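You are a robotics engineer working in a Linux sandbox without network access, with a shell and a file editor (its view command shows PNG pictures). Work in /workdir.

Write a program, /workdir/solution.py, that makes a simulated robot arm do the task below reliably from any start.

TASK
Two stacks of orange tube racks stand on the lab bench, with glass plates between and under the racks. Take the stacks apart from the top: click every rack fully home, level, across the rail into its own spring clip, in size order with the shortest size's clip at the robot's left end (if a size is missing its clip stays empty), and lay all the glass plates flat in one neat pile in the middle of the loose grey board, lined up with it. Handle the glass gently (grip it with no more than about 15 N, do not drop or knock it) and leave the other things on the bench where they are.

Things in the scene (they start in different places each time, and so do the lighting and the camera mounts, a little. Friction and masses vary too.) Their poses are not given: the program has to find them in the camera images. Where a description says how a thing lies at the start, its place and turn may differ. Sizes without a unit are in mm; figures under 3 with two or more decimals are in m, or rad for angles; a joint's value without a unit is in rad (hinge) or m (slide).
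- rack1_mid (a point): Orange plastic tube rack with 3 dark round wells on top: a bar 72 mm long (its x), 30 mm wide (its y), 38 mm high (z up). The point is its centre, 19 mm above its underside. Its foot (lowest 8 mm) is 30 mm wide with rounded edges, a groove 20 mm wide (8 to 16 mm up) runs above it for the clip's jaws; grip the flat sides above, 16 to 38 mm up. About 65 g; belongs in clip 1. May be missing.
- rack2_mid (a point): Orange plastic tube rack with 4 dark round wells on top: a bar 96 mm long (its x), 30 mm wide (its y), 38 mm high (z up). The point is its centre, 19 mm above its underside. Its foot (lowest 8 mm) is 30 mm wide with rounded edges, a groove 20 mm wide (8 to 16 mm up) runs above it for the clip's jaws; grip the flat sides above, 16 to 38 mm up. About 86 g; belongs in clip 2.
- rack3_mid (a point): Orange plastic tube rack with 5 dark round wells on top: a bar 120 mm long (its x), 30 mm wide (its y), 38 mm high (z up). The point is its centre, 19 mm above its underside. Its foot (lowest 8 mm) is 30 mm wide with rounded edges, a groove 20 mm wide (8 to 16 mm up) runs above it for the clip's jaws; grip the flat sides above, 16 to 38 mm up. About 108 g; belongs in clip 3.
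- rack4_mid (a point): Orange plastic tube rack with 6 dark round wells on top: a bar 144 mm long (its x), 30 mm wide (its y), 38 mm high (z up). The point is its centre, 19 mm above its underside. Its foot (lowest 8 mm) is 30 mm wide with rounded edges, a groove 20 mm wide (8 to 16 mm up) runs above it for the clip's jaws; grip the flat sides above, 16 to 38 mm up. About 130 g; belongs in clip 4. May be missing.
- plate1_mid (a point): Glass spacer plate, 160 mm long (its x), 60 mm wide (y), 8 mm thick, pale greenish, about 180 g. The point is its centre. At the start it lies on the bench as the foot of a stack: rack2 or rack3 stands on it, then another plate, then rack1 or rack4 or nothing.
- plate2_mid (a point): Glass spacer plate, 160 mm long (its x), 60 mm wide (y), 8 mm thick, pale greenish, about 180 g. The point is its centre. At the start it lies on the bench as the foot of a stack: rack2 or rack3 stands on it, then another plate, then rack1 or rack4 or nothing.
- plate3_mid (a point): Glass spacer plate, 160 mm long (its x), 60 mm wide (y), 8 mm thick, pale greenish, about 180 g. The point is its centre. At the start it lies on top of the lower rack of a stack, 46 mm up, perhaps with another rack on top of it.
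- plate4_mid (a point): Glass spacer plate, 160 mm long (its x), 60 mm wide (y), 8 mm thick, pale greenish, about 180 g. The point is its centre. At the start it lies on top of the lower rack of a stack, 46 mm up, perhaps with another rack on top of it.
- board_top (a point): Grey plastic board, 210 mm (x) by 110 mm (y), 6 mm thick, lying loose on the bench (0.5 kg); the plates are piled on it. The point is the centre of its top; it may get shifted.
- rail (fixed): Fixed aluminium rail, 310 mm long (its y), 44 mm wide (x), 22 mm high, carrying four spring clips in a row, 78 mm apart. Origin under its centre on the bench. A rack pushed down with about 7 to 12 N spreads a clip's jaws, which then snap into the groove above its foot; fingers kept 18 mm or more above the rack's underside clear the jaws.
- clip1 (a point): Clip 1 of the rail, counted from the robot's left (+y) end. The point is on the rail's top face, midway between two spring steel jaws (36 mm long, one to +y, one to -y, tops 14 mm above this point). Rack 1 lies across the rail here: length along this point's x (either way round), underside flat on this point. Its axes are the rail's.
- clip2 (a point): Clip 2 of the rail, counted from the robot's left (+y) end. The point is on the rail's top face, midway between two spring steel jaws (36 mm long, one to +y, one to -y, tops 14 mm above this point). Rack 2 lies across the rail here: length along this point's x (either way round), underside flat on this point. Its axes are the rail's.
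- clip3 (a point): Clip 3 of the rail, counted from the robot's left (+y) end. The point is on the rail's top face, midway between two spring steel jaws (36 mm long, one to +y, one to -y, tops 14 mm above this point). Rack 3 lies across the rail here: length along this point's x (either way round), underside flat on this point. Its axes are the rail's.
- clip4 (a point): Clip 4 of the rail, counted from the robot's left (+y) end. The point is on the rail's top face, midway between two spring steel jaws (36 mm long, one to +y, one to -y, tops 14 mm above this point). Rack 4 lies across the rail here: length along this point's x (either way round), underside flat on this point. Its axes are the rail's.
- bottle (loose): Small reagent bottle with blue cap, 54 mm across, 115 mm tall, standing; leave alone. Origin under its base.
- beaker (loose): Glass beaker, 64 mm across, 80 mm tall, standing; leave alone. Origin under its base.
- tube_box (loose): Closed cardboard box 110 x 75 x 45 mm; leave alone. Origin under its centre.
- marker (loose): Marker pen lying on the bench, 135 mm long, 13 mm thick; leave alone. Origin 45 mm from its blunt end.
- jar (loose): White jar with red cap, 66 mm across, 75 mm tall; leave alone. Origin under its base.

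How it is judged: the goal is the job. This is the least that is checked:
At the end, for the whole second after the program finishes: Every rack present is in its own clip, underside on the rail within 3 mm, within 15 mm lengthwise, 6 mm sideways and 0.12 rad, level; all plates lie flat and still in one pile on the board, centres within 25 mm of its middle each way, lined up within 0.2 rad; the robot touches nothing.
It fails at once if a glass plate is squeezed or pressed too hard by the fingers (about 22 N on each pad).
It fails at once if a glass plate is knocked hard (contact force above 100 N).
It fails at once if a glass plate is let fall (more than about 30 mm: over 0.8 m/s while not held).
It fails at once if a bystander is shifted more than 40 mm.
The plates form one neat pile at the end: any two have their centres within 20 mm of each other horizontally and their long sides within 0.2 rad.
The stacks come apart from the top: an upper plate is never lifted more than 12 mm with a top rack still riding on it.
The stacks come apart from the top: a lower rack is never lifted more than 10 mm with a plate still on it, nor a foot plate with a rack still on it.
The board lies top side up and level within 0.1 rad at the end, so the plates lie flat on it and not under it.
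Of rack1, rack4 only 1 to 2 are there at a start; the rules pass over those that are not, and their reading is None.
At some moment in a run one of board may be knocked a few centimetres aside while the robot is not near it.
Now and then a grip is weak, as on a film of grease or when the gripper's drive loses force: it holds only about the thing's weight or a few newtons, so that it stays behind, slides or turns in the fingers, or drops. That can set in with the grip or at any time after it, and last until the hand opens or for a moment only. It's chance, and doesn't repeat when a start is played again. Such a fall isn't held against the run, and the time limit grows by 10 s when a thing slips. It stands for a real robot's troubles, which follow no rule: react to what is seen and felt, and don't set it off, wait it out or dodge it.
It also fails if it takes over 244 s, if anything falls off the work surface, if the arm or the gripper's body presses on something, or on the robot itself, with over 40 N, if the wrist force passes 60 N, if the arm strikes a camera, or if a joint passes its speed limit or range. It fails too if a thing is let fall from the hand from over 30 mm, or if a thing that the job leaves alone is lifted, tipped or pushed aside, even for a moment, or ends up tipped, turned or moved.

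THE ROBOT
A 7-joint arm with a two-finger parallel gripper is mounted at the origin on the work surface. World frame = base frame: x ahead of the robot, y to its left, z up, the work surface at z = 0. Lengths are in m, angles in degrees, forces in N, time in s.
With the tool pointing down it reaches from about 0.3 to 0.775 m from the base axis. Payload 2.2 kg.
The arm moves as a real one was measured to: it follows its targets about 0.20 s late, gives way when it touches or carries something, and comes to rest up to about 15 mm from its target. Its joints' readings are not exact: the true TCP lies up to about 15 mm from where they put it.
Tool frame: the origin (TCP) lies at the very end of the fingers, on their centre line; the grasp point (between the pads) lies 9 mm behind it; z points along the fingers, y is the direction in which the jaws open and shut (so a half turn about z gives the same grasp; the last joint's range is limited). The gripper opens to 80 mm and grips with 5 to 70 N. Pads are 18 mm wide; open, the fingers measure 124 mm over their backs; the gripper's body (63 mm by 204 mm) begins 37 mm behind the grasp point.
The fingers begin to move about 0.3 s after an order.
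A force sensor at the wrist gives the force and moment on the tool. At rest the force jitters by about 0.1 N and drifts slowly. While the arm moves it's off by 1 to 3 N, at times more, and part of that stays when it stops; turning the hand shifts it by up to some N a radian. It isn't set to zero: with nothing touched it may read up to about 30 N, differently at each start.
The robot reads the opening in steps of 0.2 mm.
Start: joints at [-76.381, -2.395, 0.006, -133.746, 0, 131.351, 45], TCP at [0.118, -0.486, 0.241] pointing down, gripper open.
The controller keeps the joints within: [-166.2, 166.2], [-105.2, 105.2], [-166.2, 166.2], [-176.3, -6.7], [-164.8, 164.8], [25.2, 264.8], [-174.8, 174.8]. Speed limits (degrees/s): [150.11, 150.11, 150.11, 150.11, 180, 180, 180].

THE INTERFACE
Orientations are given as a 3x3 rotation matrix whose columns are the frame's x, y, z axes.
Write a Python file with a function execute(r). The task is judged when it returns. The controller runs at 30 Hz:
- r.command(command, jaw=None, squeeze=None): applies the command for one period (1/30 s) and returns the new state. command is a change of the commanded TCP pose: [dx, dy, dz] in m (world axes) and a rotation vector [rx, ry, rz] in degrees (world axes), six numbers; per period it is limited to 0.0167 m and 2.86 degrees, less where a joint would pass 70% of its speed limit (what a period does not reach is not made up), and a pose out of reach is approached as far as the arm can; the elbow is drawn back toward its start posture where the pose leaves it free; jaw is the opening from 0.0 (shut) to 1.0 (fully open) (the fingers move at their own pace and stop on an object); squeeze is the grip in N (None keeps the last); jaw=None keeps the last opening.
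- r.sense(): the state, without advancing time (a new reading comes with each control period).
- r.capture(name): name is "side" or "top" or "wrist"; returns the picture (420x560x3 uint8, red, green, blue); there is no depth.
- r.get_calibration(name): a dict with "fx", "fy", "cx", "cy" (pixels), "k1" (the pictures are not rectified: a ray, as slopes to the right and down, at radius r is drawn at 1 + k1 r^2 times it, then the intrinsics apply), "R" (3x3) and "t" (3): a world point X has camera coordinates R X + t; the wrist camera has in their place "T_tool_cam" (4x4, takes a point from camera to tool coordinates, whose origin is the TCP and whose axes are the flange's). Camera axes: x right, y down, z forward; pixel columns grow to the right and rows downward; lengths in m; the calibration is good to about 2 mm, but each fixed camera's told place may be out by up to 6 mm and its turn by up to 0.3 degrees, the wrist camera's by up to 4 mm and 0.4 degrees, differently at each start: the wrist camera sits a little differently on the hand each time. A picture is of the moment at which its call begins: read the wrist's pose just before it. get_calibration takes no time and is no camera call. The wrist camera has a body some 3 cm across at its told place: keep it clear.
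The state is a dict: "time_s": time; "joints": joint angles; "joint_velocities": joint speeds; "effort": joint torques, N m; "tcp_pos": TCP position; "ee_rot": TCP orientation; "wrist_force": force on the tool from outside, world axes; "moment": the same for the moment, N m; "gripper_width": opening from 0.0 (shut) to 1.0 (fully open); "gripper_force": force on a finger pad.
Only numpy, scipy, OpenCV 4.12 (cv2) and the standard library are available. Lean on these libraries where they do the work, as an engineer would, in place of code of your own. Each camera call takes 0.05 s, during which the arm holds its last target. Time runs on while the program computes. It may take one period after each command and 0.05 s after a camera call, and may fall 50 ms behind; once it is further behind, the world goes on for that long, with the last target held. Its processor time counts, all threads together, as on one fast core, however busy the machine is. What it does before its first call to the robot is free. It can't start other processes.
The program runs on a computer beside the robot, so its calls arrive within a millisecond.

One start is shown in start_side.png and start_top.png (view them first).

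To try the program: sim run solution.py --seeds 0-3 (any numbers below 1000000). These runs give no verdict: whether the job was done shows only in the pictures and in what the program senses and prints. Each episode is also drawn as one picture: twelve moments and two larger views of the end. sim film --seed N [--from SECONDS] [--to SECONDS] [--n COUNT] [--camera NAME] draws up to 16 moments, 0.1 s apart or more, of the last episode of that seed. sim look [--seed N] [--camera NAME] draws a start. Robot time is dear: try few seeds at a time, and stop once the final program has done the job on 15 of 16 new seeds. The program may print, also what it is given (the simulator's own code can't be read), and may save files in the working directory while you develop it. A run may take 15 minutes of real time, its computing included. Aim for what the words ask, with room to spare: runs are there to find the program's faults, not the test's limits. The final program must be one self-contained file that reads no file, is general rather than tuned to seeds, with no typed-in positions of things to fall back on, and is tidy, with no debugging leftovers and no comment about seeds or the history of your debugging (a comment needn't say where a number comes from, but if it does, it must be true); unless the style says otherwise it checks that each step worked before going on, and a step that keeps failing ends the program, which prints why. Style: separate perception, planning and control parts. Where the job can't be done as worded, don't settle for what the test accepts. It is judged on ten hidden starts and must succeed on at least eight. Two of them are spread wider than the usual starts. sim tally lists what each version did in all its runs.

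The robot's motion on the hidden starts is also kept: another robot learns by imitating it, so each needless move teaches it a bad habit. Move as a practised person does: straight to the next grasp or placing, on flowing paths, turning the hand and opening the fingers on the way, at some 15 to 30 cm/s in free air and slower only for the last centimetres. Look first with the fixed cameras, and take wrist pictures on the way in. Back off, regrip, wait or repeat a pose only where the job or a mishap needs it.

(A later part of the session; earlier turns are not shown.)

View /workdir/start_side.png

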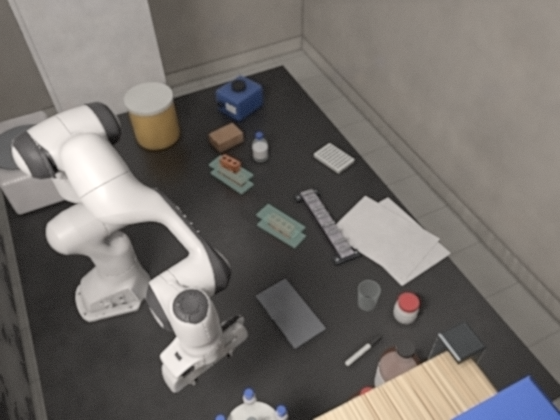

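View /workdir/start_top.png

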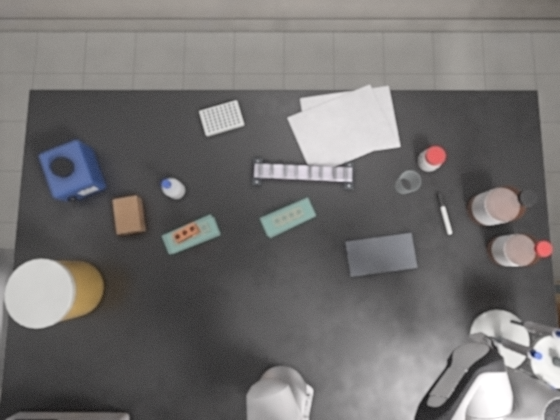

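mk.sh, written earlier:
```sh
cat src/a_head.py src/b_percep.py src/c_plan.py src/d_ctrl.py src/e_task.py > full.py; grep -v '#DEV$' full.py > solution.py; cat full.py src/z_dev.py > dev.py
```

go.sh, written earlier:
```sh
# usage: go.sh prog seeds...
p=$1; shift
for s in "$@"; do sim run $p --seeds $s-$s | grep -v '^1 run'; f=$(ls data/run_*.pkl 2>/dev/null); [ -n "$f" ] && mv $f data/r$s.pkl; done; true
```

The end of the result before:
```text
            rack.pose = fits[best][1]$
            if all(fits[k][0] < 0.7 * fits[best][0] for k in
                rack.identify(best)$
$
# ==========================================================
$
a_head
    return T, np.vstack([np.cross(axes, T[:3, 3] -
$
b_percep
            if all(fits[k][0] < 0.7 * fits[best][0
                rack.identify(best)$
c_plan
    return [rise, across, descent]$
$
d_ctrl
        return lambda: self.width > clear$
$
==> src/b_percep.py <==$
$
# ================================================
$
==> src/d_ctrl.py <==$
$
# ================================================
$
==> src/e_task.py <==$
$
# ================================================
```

```bash
cd /workdir && echo >> src/b_percep.py && sh mk.sh && awk 'length>120{print FNR": "length}' solution.py; grep -n -i -E 'DEV|seed|open\(|pickle' solution.py | grep -v 'arm.open\|def open'; python t11.py 2>&1 | tail -8; md5sum solution.py; sim run solution.py --seeds 300-303
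```

```text
619:        """Standard deviations of a thing's pose relative to the camera."""
215 ASIDE rack 4 [0. 0.][-164.   49.  -54.] room8 0.07s  ||  ASIDE rack 4 [0. 0.][-164.   49.  -54.] room8 0.08s
219 h1(0,0)c16 pick:bottle3  ||  same
220 ASIDE rack 4 [0. 0.][-169.  -77.  -54.] room8 0.15s; ASIDE plate [0.066 0.   ][-35.  61.   0.] room8 0.12s  ||  ASIDE rack 4 [0. 0.][-169.  -77.  -54.] room8 0.15s
224 ASIDE plate [-0.066 -0.628][-61.  35.   0.] room5 0.09s  ||  
227   ||  ASIDE plate [-0.066 -0.209][-30.   0.   0.] room7 0.09s
228 h2(-30,-24)c31 pick:bottle2; ASIDE plate [0.066 0.419][-30.   0.   0.] room8 0.08s; h1(-30,-24)c12  ||  h2(-30,-24)c31 pick:bottle2; ASIDE plate [0.066 0.419][-30.   0.   0.] room8 0.08s; h1(30,24)c12
233 h4(-30,-24)c36 put:cap1  ||  same
236 ASIDE plate [-0.066 -0.209][-43.  25.   0.] room8 0.09s  ||  ASIDE plate [0.066 0.   ][-43.  25.   0.] room8 0.09s
888cd56969bb3d4b7f9535f28e99313b  solution.py
seed 300: ran (55.38 s, 0.63 s of it while the program computed)
  peaks (forces smoothed over 0.04 s; joint_speed as a share of its limit): {'wrist_N': 15.03, 'joint_speed': 0.72}
  printed:
    Done after 54 s.
seed 301: ran (72.92 s, 0.77 s of it while the program computed)
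  peaks (forces smoothed over 0.04 s; joint_speed as a share of its limit): {'wrist_N': 27.86, 'joint_speed': 0.69}
  printed:
    47.4 s: rack 3 is not where it was expected
    Done after 71 s.
seed 302: ran (68.58 s, 0.6 s of it while the program computed)
  peaks (forces smoothed over 0.04 s; joint_speed as a share of its limit): {'wrist_N': 17.59, 'joint_speed': 0.52}
  printed:
    Done after 67 s.
seed 303: ran (63.13 s, 0.38 s of it while the program computed)
  peaks (forces smoothed over 0.04 s; joint_speed as a share of its limit): {'wrist_N': 15.67, 'joint_speed': 0.53}
  printed:
    4.1 s: the grip on rack 1 is weak
    21.3 s: the grip on plate is weak
    Done after 62 s.
seed 300 drawn, picture: /workdir/pics/film_121_300.png
seed 301 drawn, picture: /workdir/pics/film_121_301.png
seed 302 drawn, picture: /workdir/pics/film_121_302.png
seed 303 drawn, picture: /workdir/pics/film_121_303.png
4 run
```

View /workdir/pics/film_121_300.png

View /workdir/pics/film_121_301.png

View /workdir/pics/film_121_302.png

View /workdir/pics/film_121_303.png

```bash
cd /workdir && sim tally | tail -3
```

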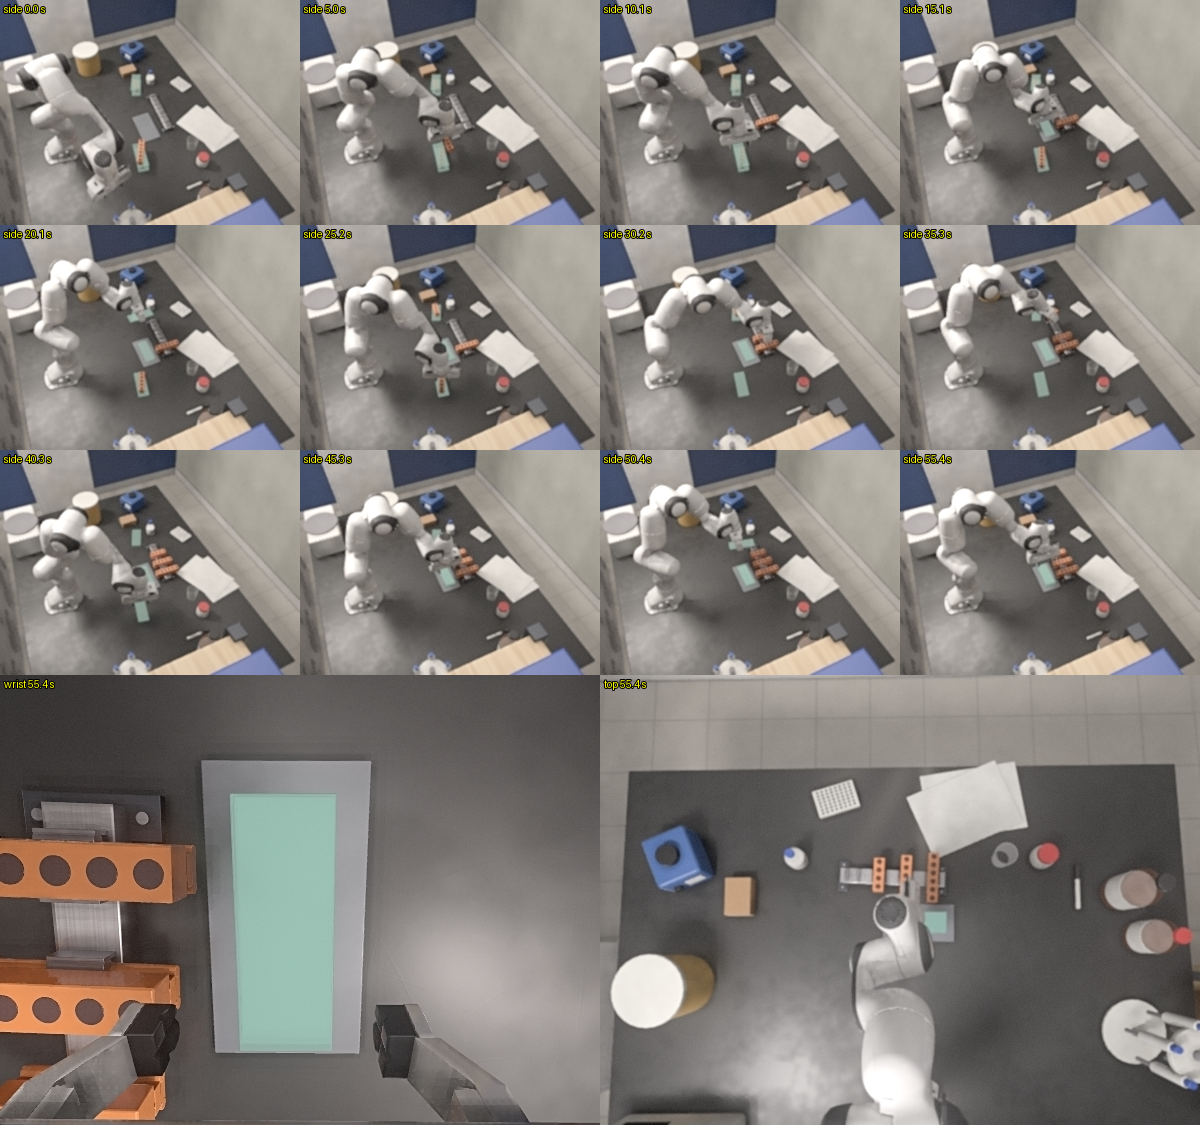

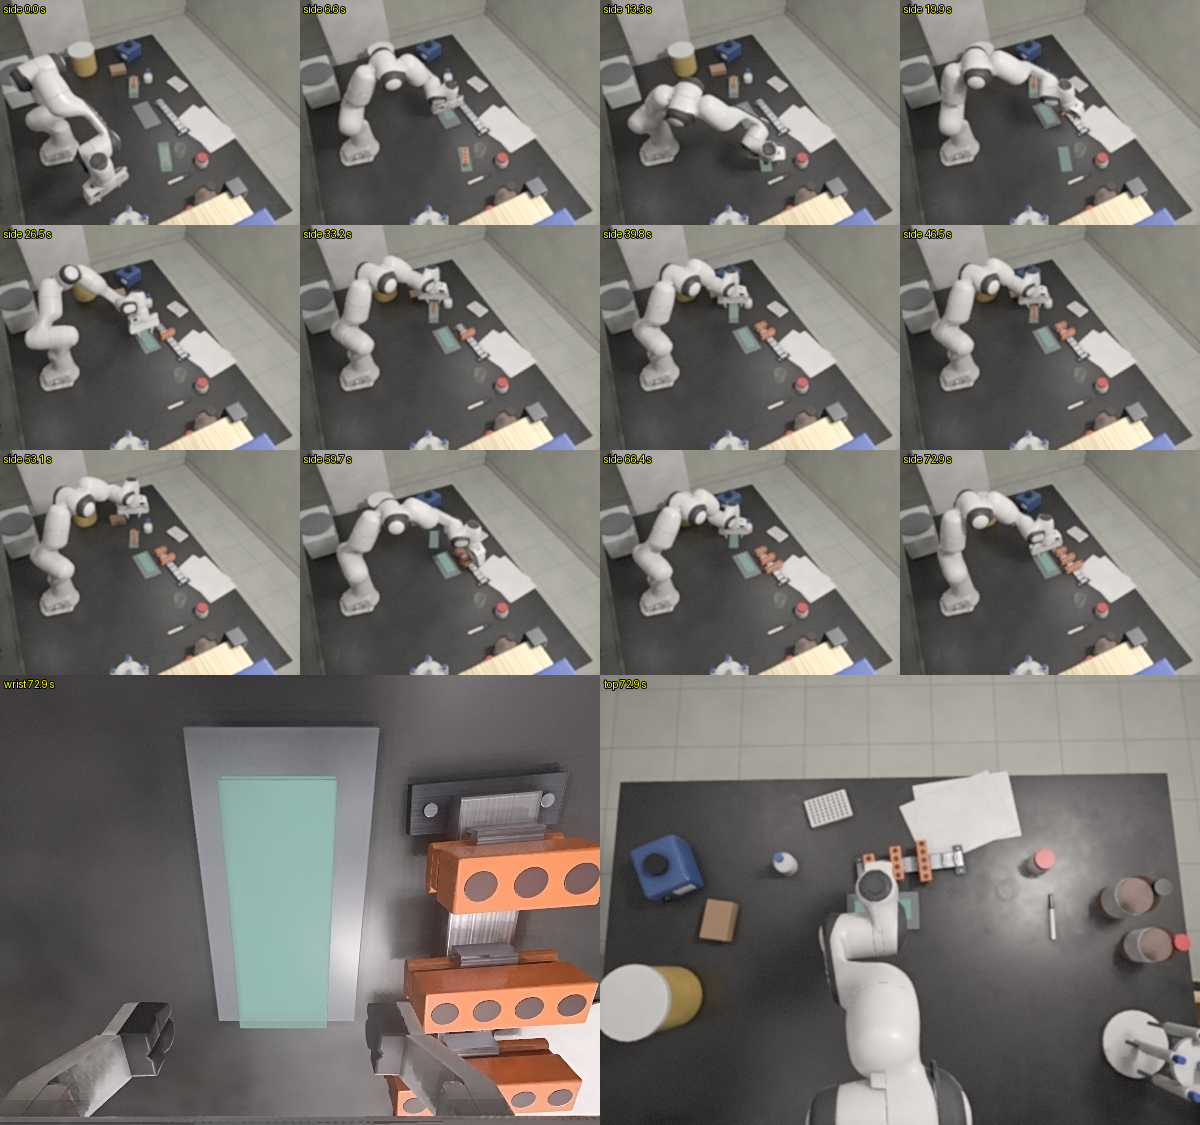

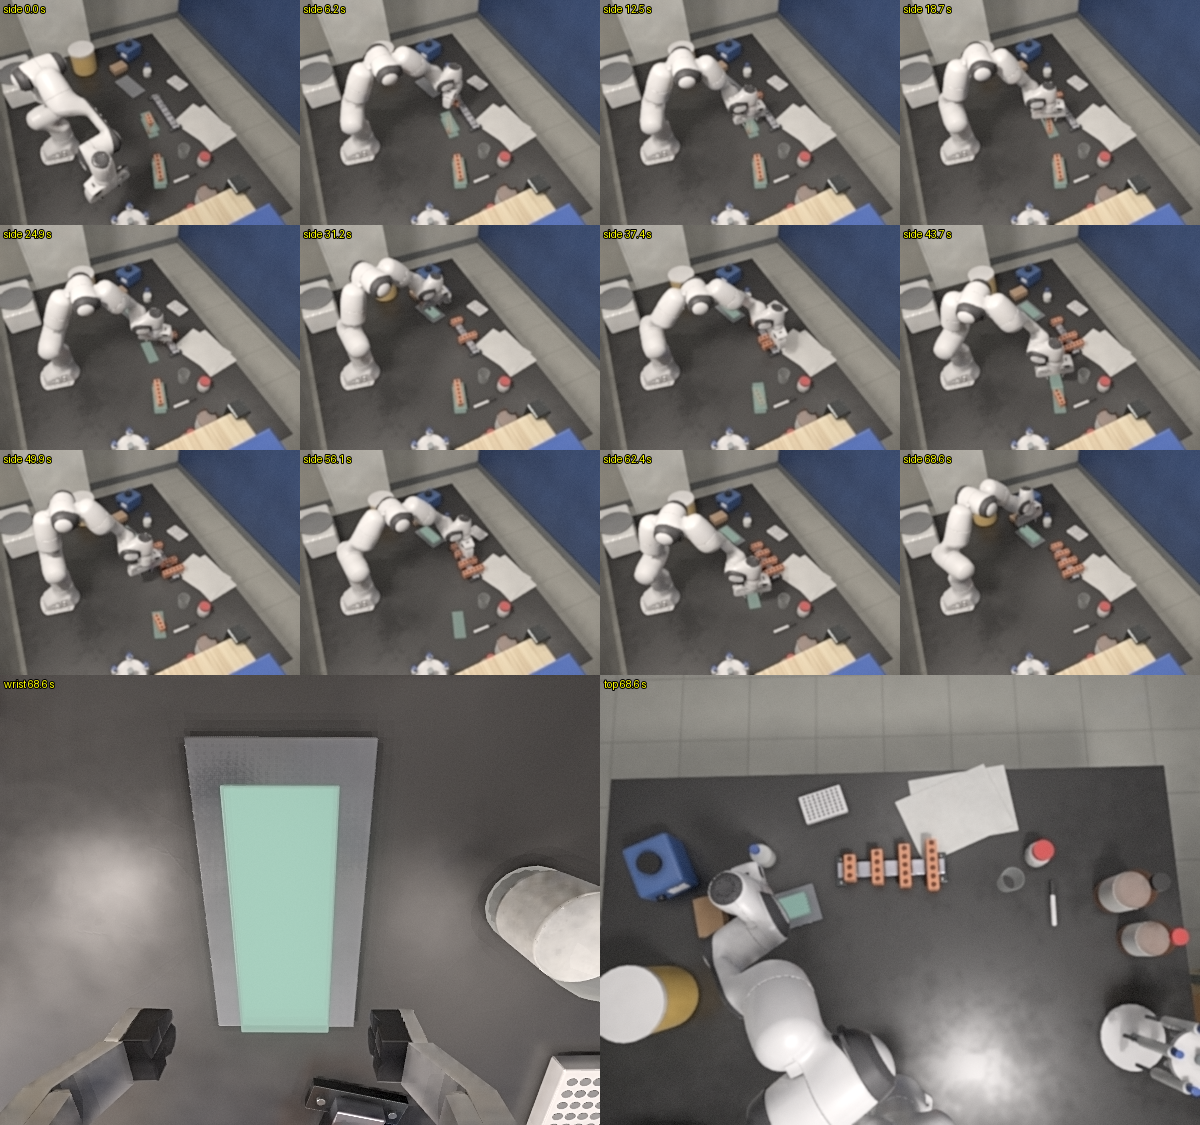

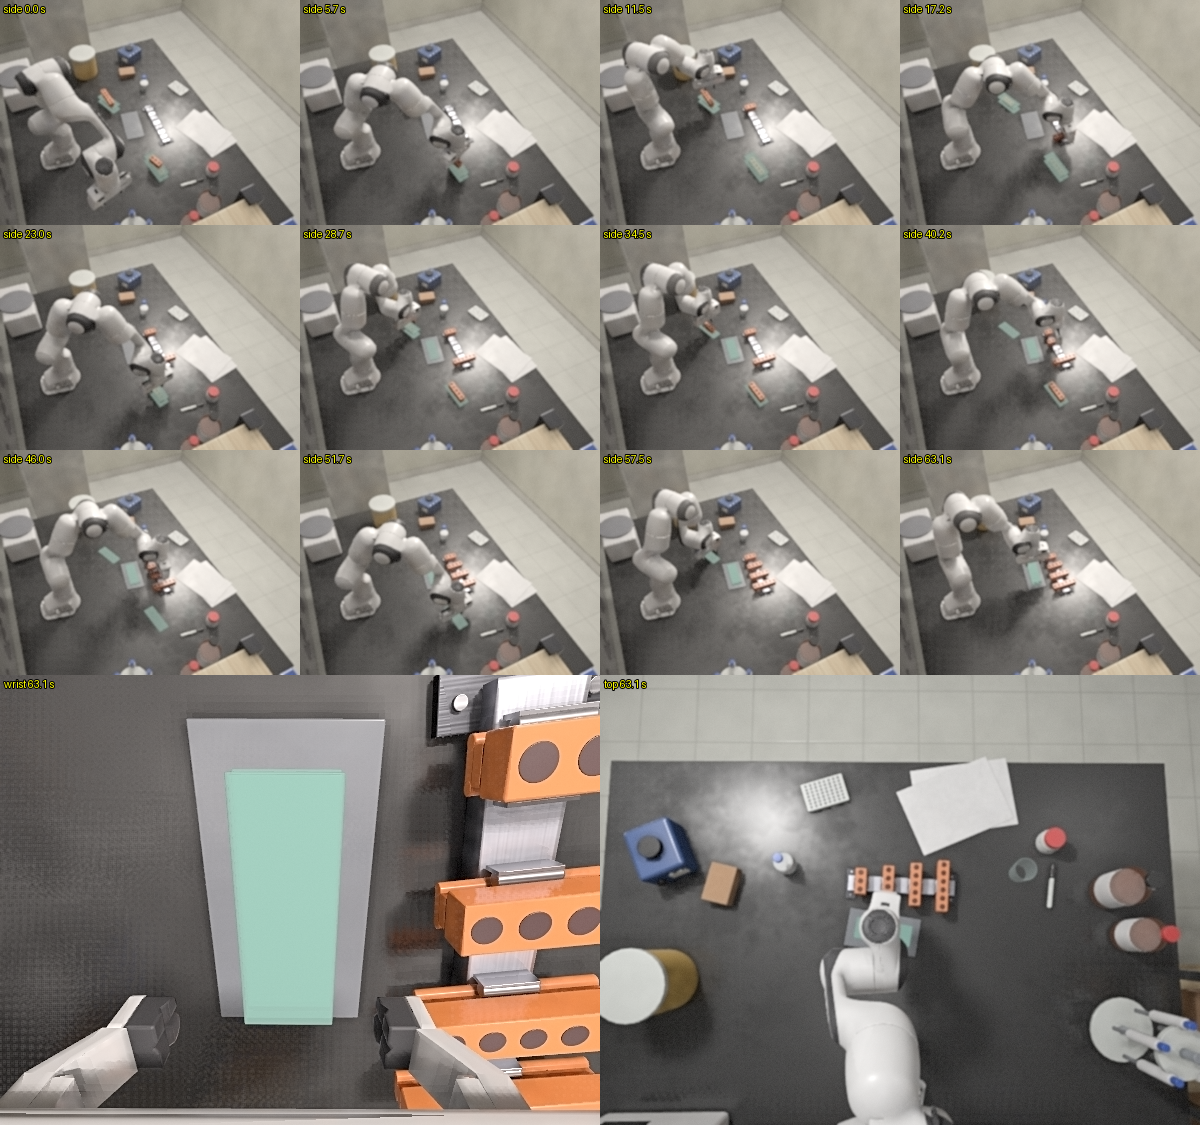

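```text
version 19, dev3.py: 1 runs, on seeds 100; peak wrist force 29 N, highest fall 32 mm, largest shift of a thing to be left alone 0 mm
version 20, dev3.py: 1 runs, on seeds 101; peak wrist force 22 N, highest fall 10 mm, largest shift of a thing to be left alone 0 mm
version 21, solution.py as it stands: 4 runs, on seeds 300-303; peak wrist force 28 N, highest fall 0 mm, largest shift of a thing to be left alone 0 mm
```

```bash
cd /workdir && sh go.sh dev.py 301; cat an.py | head -50; cat dbg.py
```

```text
seed 301: ran (73.05 s, 1.5 s of it while the program computed)
  peaks (forces smoothed over 0.04 s; joint_speed as a share of its limit): {'wrist_N': 14.89, 'joint_speed': 0.69}
  printed:
        True 0.003 [0.01 0.21] (1, 0) 6 3
    plate 7.9 True [-0.1  0.4 -0.3  0.6  1.7  1.7] [-0.2  0.4 -1.6 -0.2 -4.4  3.2]
        True 0.004 [-0.01 -0.42] (0, 0) 8 5
    rack 2 18.7 True [ 0.5  0.2  0.9 -1.9 -1.1 -0.5] [  0.3  -1.4   1.7  -1.9 -15.7  -2.7]
        True 0.015 [-0.03 -0.42] (0, 0) 8 13
    plate 28.1 True [ 1.9 -0.3 -0.  -0.7  3.1 -1.4] [ 2.5  0.1 -0.2 -0.3  0.9 -1.2]
        True 0.005 [0. 0.] (0, 0) 8 1
    rack 1 37.4 True [-0.5 -0.2  0.4 -0.5  1.9  0.2] [-0.9 -0.3  0.4 -0.5 -1.   1.5]
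        True 0.004 [0. 0.] (0, 1) 8 1
    plate 44.0 True [ 0.4  1.3 -1.   2.7 -2.2 -0.2] [ 0.4  1.1 -1.2  2.7 -1.9 -1.4]
    46.9 s: rack 3 is not where it was expected
    found rack 3 [0.556 0.286 0.049] 0.02
        True 0.002 [-0.01  0.  ] (0, 0) 8 1
    rack 3 62.9 True [ 0.5  0.1  3.3  0.1 -0.5 -0.6] [-0.6 -0.   1.7  0.1 -5.9 -2.9]
        True 0.001 [0. 0.] (0, 1) 8 1
    plate 69.7 True [-0.2  0.8 -0.8  2.  -1.6 -1.4] [ 0.4  0.7 -1.   2.  -1.9 -0.7]
    pile [-0.  -0.6 30.6 -1.8  1.9  0.3]
    Done after 71 s.
seed 301 drawn, picture: /workdir/pics/film_122_301.png
import sys,pickle
from solution import *
from lib import plot,grid
np.set_printoptions(suppress=True,linewidth=200,precision=1)
import rp;L=rp.run(sys.argv[1]);mode=sys.argv[2];a,b=(map(float,sys.argv[3:5]) if len(sys.argv)>3 else (0,999))
S=[s for s in L['steps'] if a<=s[0]<=b]
if 'p' in mode:
    t=np.array([s[0] for s in S]);E=np.array([gap(s[2],hand_pose(s[1])) for s in S]);P=np.array([s[2][:3,3] for s in S]);F=np.array([s[3]['wrist_force'] for s in S]);F-=np.median(F,0)
    V=np.linalg.norm(np.gradient(P,t,axis=0),axis=1)
    cv2.imwrite('pics/p.png',np.vstack([plot(t,[P[:,2]*1e3,V*500],'z, speed/2',h=260,lim=(0,220)),plot(t,(E[:,:3]*1e3).T,'err',lim=(-6,6)),plot(t,np.degrees(E[:,3:]).T,'rot',lim=(-1.5,1.5),h=150),plot(t,F.T,'F',h=260),plot(t,[[s[3]['gripper_width']*80 for s in S],[s[3]['gripper_force'] for s in S]],'grip',h=150)]))
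if 'e' in mode:
    for e in L['ev']:
        if a<=e[1]<=b: print(e[0],round(e[1],2),*e[2:5],'%dms'%(e[5]*1e3),[(p[:3,3]*1e3,round(float(np.degrees(yaw_of(p))),1)) for n,p,z in e[6]],np.degrees(e[8]),e[9]*1e3)
if 'i' in mode or 'f' in mode:
    out=[]
    for i,(st,n,im) in enumerate(L['pics']):
        ev=[e for e in L['ev'] if e[0]==i]
        if not a<=st['time_s']<=b or (n!='wrist' and st['time_s']<1): continue
        if 'f' in mode and all(e[4] is not False for e in ev): continue
        d=im[:,:,::-1].copy()
        for j,e in enumerate(ev):
            if n=='wrist':
                v=View(im,L['cal']['wrist'],e[7])
                for nm,p,z in e[6]:
                    if z is not None: cv2.polylines(d,[np.int32(v.project(apply(p,np.concatenate([np.linspace(u,w,8) for u,w in zip(corners(z)[:4],np.roll(corners(z)[:4],-1,0))])))*16)],True,(0,255,0) if e[4] is not False else (0,0,255),1,cv2.LINE_AA,4)
            cv2.putText(d,'%s %s %s'%e[2:5],(5,45+20*j),0,.6,(0,255,255),2)
        cv2.putText(d,'%d %.1f'%(i,st['time_s']),(5,20),0,.7,(255,255,255),2);out.append(d)
    k=5 if len(out)>12 else 4 if len(out)>6 else 3
    if out: cv2.imwrite('pics/i.png',cv2.resize(grid(out[:30],k),None,fx=min(1,3.5/k),fy=min(1,3.5/k),interpolation=cv2.INTER_AREA))
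    print(len(out),'pictures')
from rp import *
L=run(sys.argv[1]);a0,b0=map(float,sys.argv[2:4])
of=Tracker.fit
def fit(s,v,t,m,st,**k):
    f=of(s,v,t,m,st,**k);e=mark_errors(v,f.pose,m);S=s.predict(t,v.joints)[2];print('   fit',len(e),'med',np.median(abs(e)).round(2),'max',abs(e).max().round(2),'in',(abs(e)<1.2).sum(),f.delta*1e3,'chi',(f.delta@np.linalg.solve(S,f.delta)).round(1));return f
Tracker.fit=fit
for e in L['ev']:
    if e[4] is False and a0<e[1]<b0:
        ey,v,a=load(L,e);print(e[0],round(e[1],1),e[2:4]);print('  ->',getattr(ey,e[2])(v,*a))
        if 'rack' in e[2]: print('   wells',find_wells(v,ey.tracker.world_pose(a[0],v.joints)[2,3])[1]*1e3)
```

```bash
cd /workdir && python an.py 301 ei 37 57 | cut -c1-150; python dbg.py 301 44 56
```

View /workdir/pics/i.png

```text
45 37.39 see_rack_close rack 1 True 11ms [(array([659.29,  71.26,  60.36]), 5.8)] [-0.15  0.71  0.44  0.26  1.77 -0.72 -0.72] [ 1.75  0.96 -1.72 -3.18
46 38.71 see_flat plate True 19ms [(array([551.19, 279.28,  53.72]), 66.9)] [-0.15  0.68  0.43  0.25  1.81 -0.74 -0.75] [ 1.72  1.01 -1.74 -2.64 -3.72
47 38.92 see_flat plate True 18ms [(array([551.12, 279.31,  53.75]), 67.0)] [-0.16  0.68  0.43  0.25  1.82 -0.74 -0.76] [ 1.71  1.02 -1.75 -2.57 -3.62
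47 38.92 peek rack 3 None 7ms [(array([555.89, 282.28,  46.  ]), 71.0)] [-0.16  0.68  0.43  0.25  1.82 -0.74 -0.76] [ 1.71  1.02 -1.75 -2.57 -3.62 -2.
48 39.14 see_flat plate True 19ms [(array([550.92, 279.52,  53.72]), 67.2)] [-0.16  0.67  0.43  0.25  1.85 -0.74 -0.81] [ 1.66  1.02 -1.77 -2.51 -3.29
50 41.84 see_flat board True 15ms [(array([537.36,  36.83,   5.99]), -88.9)] [-0.16  0.64  0.54  0.12  1.86 -0.63 -0.71] [ 1.87  1.07 -2.   -2.14 -1.8
50 41.84 see_plate_close plate True 11ms [(array([542.95, 142.33,  98.73]), 81.2)] [-0.16  0.64  0.54  0.12  1.86 -0.63 -0.73] [ 1.86  1.12 -2.   -2.1
51 42.09 see_flat board True 18ms [(array([537.43,  36.97,   5.99]), -88.9)] [-0.16  0.64  0.53  0.14  1.85 -0.63 -0.74] [ 1.85  1.12 -1.96 -2.18 -2.1
51 42.09 see_plate_close plate True 15ms [(array([539.43,  80.62,  95.83]), 87.4)] [-0.16  0.64  0.53  0.14  1.85 -0.63 -0.74] [ 1.85  1.12 -1.96 -2.1
52 42.31 see_flat board True 11ms [(array([537.46,  37.13,   5.96]), -89.0)] [-0.17  0.62  0.51  0.17  1.9  -0.65 -0.75] [ 1.74  1.11 -2.   -2.2  -1.4
52 42.31 see_plate_close plate True 7ms [(array([537.54,  40.89,  77.58]), 90.1)] [-0.17  0.62  0.51  0.17  1.9  -0.65 -0.75] [ 1.74  1.12 -2.   -2.19
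53 43.96 see_plate_close plate True 7ms [(array([536.35,  37.49,  28.8 ]), 91.0)] [-0.17  0.62  0.51  0.17  1.9  -0.65 -0.76] [ 1.74  1.12 -2.   -2.2 
54 45.24 see_rack rack 3 False 3ms [(array([555.89, 282.28,  46.  ]), 71.0)] [-0.17  0.62  0.51  0.17  1.9  -0.65 -0.76] [ 1.74  1.12 -2.   -2.2  -1.4
55 45.46 see_rack rack 3 False 3ms [(array([555.89, 282.28,  46.  ]), 71.0)] [-0.17  0.62  0.51  0.17  1.9  -0.65 -0.76] [ 1.74  1.12 -2.   -2.2  -1.4
56 45.67 see_rack rack 3 False 7ms [(array([555.89, 282.28,  46.  ]), 71.0)] [-0.17  0.62  0.51  0.17  1.9  -0.65 -0.76] [ 1.74  1.12 -2.   -2.2  -1.4
57 45.89 see_rack rack 3 False 4ms [(array([555.89, 282.28,  46.  ]), 71.0)] [-0.17  0.62  0.51  0.17  1.9  -0.65 -0.76] [ 1.74  1.12 -2.   -2.2  -1.4
58 46.11 see_rack rack 3 False 3ms [(array([555.89, 282.28,  46.  ]), 71.0)] [-0.17  0.62  0.51  0.17  1.9  -0.65 -0.76] [ 1.74  1.12 -2.   -2.2  -1.4
59 46.33 see_rack rack 3 False 3ms [(array([555.89, 282.28,  46.  ]), 71.0)] [-0.17  0.62  0.51  0.17  1.9  -0.65 -0.76] [ 1.74  1.12 -2.   -2.2  -1.4
60 46.54 see_rack rack 3 False 3ms [(array([555.89, 282.28,  46.  ]), 71.0)] [-0.17  0.62  0.51  0.17  1.9  -0.65 -0.76] [ 1.74  1.12 -2.   -2.2  -1.4
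61 46.76 see_rack rack 3 False 6ms [(array([555.89, 282.28,  46.  ]), 71.0)] [-0.17  0.62  0.51  0.17  1.9  -0.65 -0.76] [ 1.74  1.12 -2.   -2.2  -1.4
62 48.51 see_rack rack 3 False 7ms [(array([555.89, 282.28,  38.  ]), 0.0)] [-0.17  0.62  0.51  0.17  1.9  -0.65 -0.76] [ 1.74  1.12 -2.   -2.2  -1.49
62 48.51 see_toppled_rack toppled rack False 52ms [(array([554.89, 288.91,  30.  ]), 72.0)] [-0.17  0.62  0.51  0.17  1.9  -0.65 -0.76] [ 1.74  1.12 -
63 50.09 see_rack rack 3 False 3ms [(array([555.89, 282.28,  38.  ]), 0.0)] [-0.17  0.62  0.51  0.17  1.9  -0.65 -0.76] [ 1.74  1.12 -2.   -2.2  -1.49
63 50.09 see_toppled_rack toppled rack False 46ms [(array([558.67, 290.84,  30.  ]), 72.0)] [-0.17  0.62  0.51  0.17  1.9  -0.65 -0.76] [ 1.74  1.12 -
64 51.67 see_rack rack 3 False 3ms [(array([555.89, 282.28,  38.  ]), 0.0)] [-0.17  0.62  0.51  0.17  1.9  -0.65 -0.76] [ 1.74  1.12 -2.   -2.2  -1.49
64 51.67 see_toppled_rack toppled rack False 43ms [(array([555.16, 291.74,  30.  ]), 76.0)] [-0.17  0.62  0.51  0.17  1.9  -0.65 -0.76] [ 1.74  1.12 -
65 53.26 see_rack rack 3 True 11ms [(array([555.58, 286.14,  49.34]), 73.3)] [-0.17  0.62  0.51  0.17  1.9  -0.65 -0.76] [ 1.74  1.12 -2.   -2.2  -1.4
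66 53.34 see_rack rack 3 True 11ms [(array([555.6 , 286.23,  49.51]), 73.2)] [-0.17  0.62  0.51  0.17  1.9  -0.65 -0.76] [ 1.74  1.12 -2.   -2.2  -1.4
67 53.99 see_rack rack 3 False 3ms [(array([555.6 , 286.23,  49.51]), 73.2)] [-0.17  0.62  0.51  0.17  1.9  -0.65 -0.76] [ 1.74  1.12 -2.   -2.2  -1.4
68 54.21 see_rack rack 3 False 3ms [(array([555.6 , 286.23,  49.51]), 73.2)] [-0.17  0.62  0.51  0.17  1.9  -0.65 -0.76] [ 1.74  1.12 -2.   -2.2  -1.4
69 54.42 see_rack rack 3 False 7ms [(array([555.6 , 286.23,  49.51]), 73.2)] [-0.17  0.62  0.51  0.17  1.9  -0.65 -0.76] [ 1.74  1.12 -2.   -2.2  -1.4
70 54.64 see_rack rack 3 False 3ms [(array([555.6 , 286.23,  49.51]), 73.2)] [-0.17  0.62  0.51  0.17  1.9  -0.65 -0.76] [ 1.74  1.12 -2.   -2.2  -1.4
71 54.86 see_rack rack 3 False 7ms [(array([555.6 , 286.23,  49.51]), 73.2)] [-0.17  0.62  0.51  0.17  1.9  -0.65 -0.76] [ 1.74  1.12 -2.   -2.2  -1.4
72 55.08 see_rack rack 3 False 3ms [(array([555.6 , 286.23,  49.51]), 73.2)] [-0.17  0.62  0.51  0.17  1.9  -0.65 -0.76] [ 1.74  1.12 -2.   -2.2  -1.4
73 55.29 see_rack rack 3 False 3ms [(array([555.6 , 286.23,  49.51]), 73.2)] [-0.17  0.62  0.51  0.17  1.9  -0.65 -0.76] [ 1.74  1.12 -2.   -2.2  -1.4
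74 55.51 see_rack rack 3 False 3ms [(array([555.6 , 286.23,  49.51]), 73.2)] [-0.17  0.62  0.51  0.17  1.9  -0.65 -0.76] [ 1.74  1.12 -2.   -2.2  -1.4
75 55.73 see_rack rack 3 False 3ms [(array([555.6 , 286.23,  49.51]), 73.2)] [-0.17  0.62  0.51  0.17  1.9  -0.65 -0.76] [ 1.74  1.12 -2.   -2.2  -1.4
32 pictures
54 45.2 ('see_rack', 'rack 3')
  -> False
   wells [16.04 15.01 15.77]
55 45.5 ('see_rack', 'rack 3')
  -> False
   wells [15.39 15.23]
56 45.7 ('see_rack', 'rack 3')
  -> False
   wells [15.58 15.67 15.61]
57 45.9 ('see_rack', 'rack 3')
  -> False
   wells [15.61 15.79 15.81]
58 46.1 ('see_rack', 'rack 3')
  -> False
   wells [15.61 15.73 15.83]
59 46.3 ('see_rack', 'rack 3')
  -> False
   wells [15.73 15.77 15.8 ]
60 46.5 ('see_rack', 'rack 3')
  -> False
   wells [15.5  15.77 15.82]
61 46.8 ('see_rack', 'rack 3')
  -> False
   wells [15.54 15.75 15.86]
62 48.5 ('see_rack', 'rack 3')
  -> False
   wells [15.8 15.2]
62 48.5 ('see_toppled_rack', 'toppled rack')
   fit 72 med 0.38 max 14.27 in 38 [ -6.77   2.13  -2.72  -2.98 -70.31  21.55] chi 2.4
   fit 53 med 0.29 max 4.82 in 38 [  -9.57    0.91   -2.54   37.7  -257.16   29.01] chi 11.9
   fit 49 med 0.11 max 4.68 in 39 [  -9.54    2.01   -1.83   -1.67 -269.29   21.21] chi 8.3
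   fit 41 med 0.06 max 2.48 in 39 [  -9.45    2.13   -1.33    2.65 -268.23   20.06] chi 7.9
  -> False
   wells [16.36 15.74]
63 50.1 ('see_rack', 'rack 3')
   fit 10 med 0.04 max 0.08 in 10 [  -0.36    2.39    8.53   -0.72    1.09 1275.42] chi 18.8
  -> True
   wells [17.23 17.04 16.97 16.6  16.86]
63 50.1 ('see_toppled_rack', 'toppled rack')
   fit 74 med 1.33 max 12.84 in 37 [  -3.94    0.31   -4.27  -39.91 -226.03   75.35] chi 13.5
   fit 64 med 0.35 max 6.33 in 38 [  2.85   0.78  -2.93 -27.18  42.45  15.62] chi 4.1
   fit 30 med 0.1 max 0.41 in 30 [ 4.66  1.48 -0.02  0.   -1.69 24.24] chi 0.1
   fit 30 med 0.12 max 0.78 in 30 [  4.67   1.47  -0.02   1.39 -24.88  29.65] chi 0.1
  -> False
   wells [18.54 18.34 18.26 17.86 18.14]
64 51.7 ('see_rack', 'rack 3')
   fit 10 med 0.1 max 0.33 in 10 [  -0.5     1.98    8.71   11.55  -17.89 1271.78] chi 18.8
  -> True
   wells [15.14 15.31 14.99 14.35 15.03]
64 51.7 ('see_toppled_rack', 'toppled rack')
   fit 70 med 2.09 max 11.94 in 35 [ -3.34   0.53  -4.48  50.12  -0.77 -51.56] chi 10.9
   fit 69 med 0.5 max 4.31 in 39 [ -3.87   0.3   -3.45  48.12  -7.51 -52.43] chi 8.5
   fit 49 med 0.14 max 4.47 in 39 [ -4.72  -0.25  -1.64  17.07 -65.24 -73.25] chi 1.9
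   fit 39 med 0.11 max 1.08 in 39 [ -4.47  -0.32  -1.31   1.29 -30.56 -60.26] chi 0.6
  -> False
   wells [16.3  16.49 16.15 15.46 16.19]
67 54.0 ('see_rack', 'rack 3')
  -> False
   wells [14.96 15.62 13.94]
68 54.2 ('see_rack', 'rack 3')
  -> False
   wells [14.85 15.22]
69 54.4 ('see_rack', 'rack 3')
  -> False
   wells [15.08 15.22]
70 54.6 ('see_rack', 'rack 3')
  -> False
   wells [15.23 15.28 15.18]
71 54.9 ('see_rack', 'rack 3')
  -> False
   wells [15.16 15.23 15.2 ]
72 55.1 ('see_rack', 'rack 3')
  -> False
   wells [15.11 15.27 15.18]
73 55.3 ('see_rack', 'rack 3')
  -> False
   wells [15.17 15.26 15.15]
74 55.5 ('see_rack', 'rack 3')
  -> False
   wells [15.18 15.32 15.18]
75 55.7 ('see_rack', 'rack 3')
  -> False
   wells [15.15 15.27 15.24]
```

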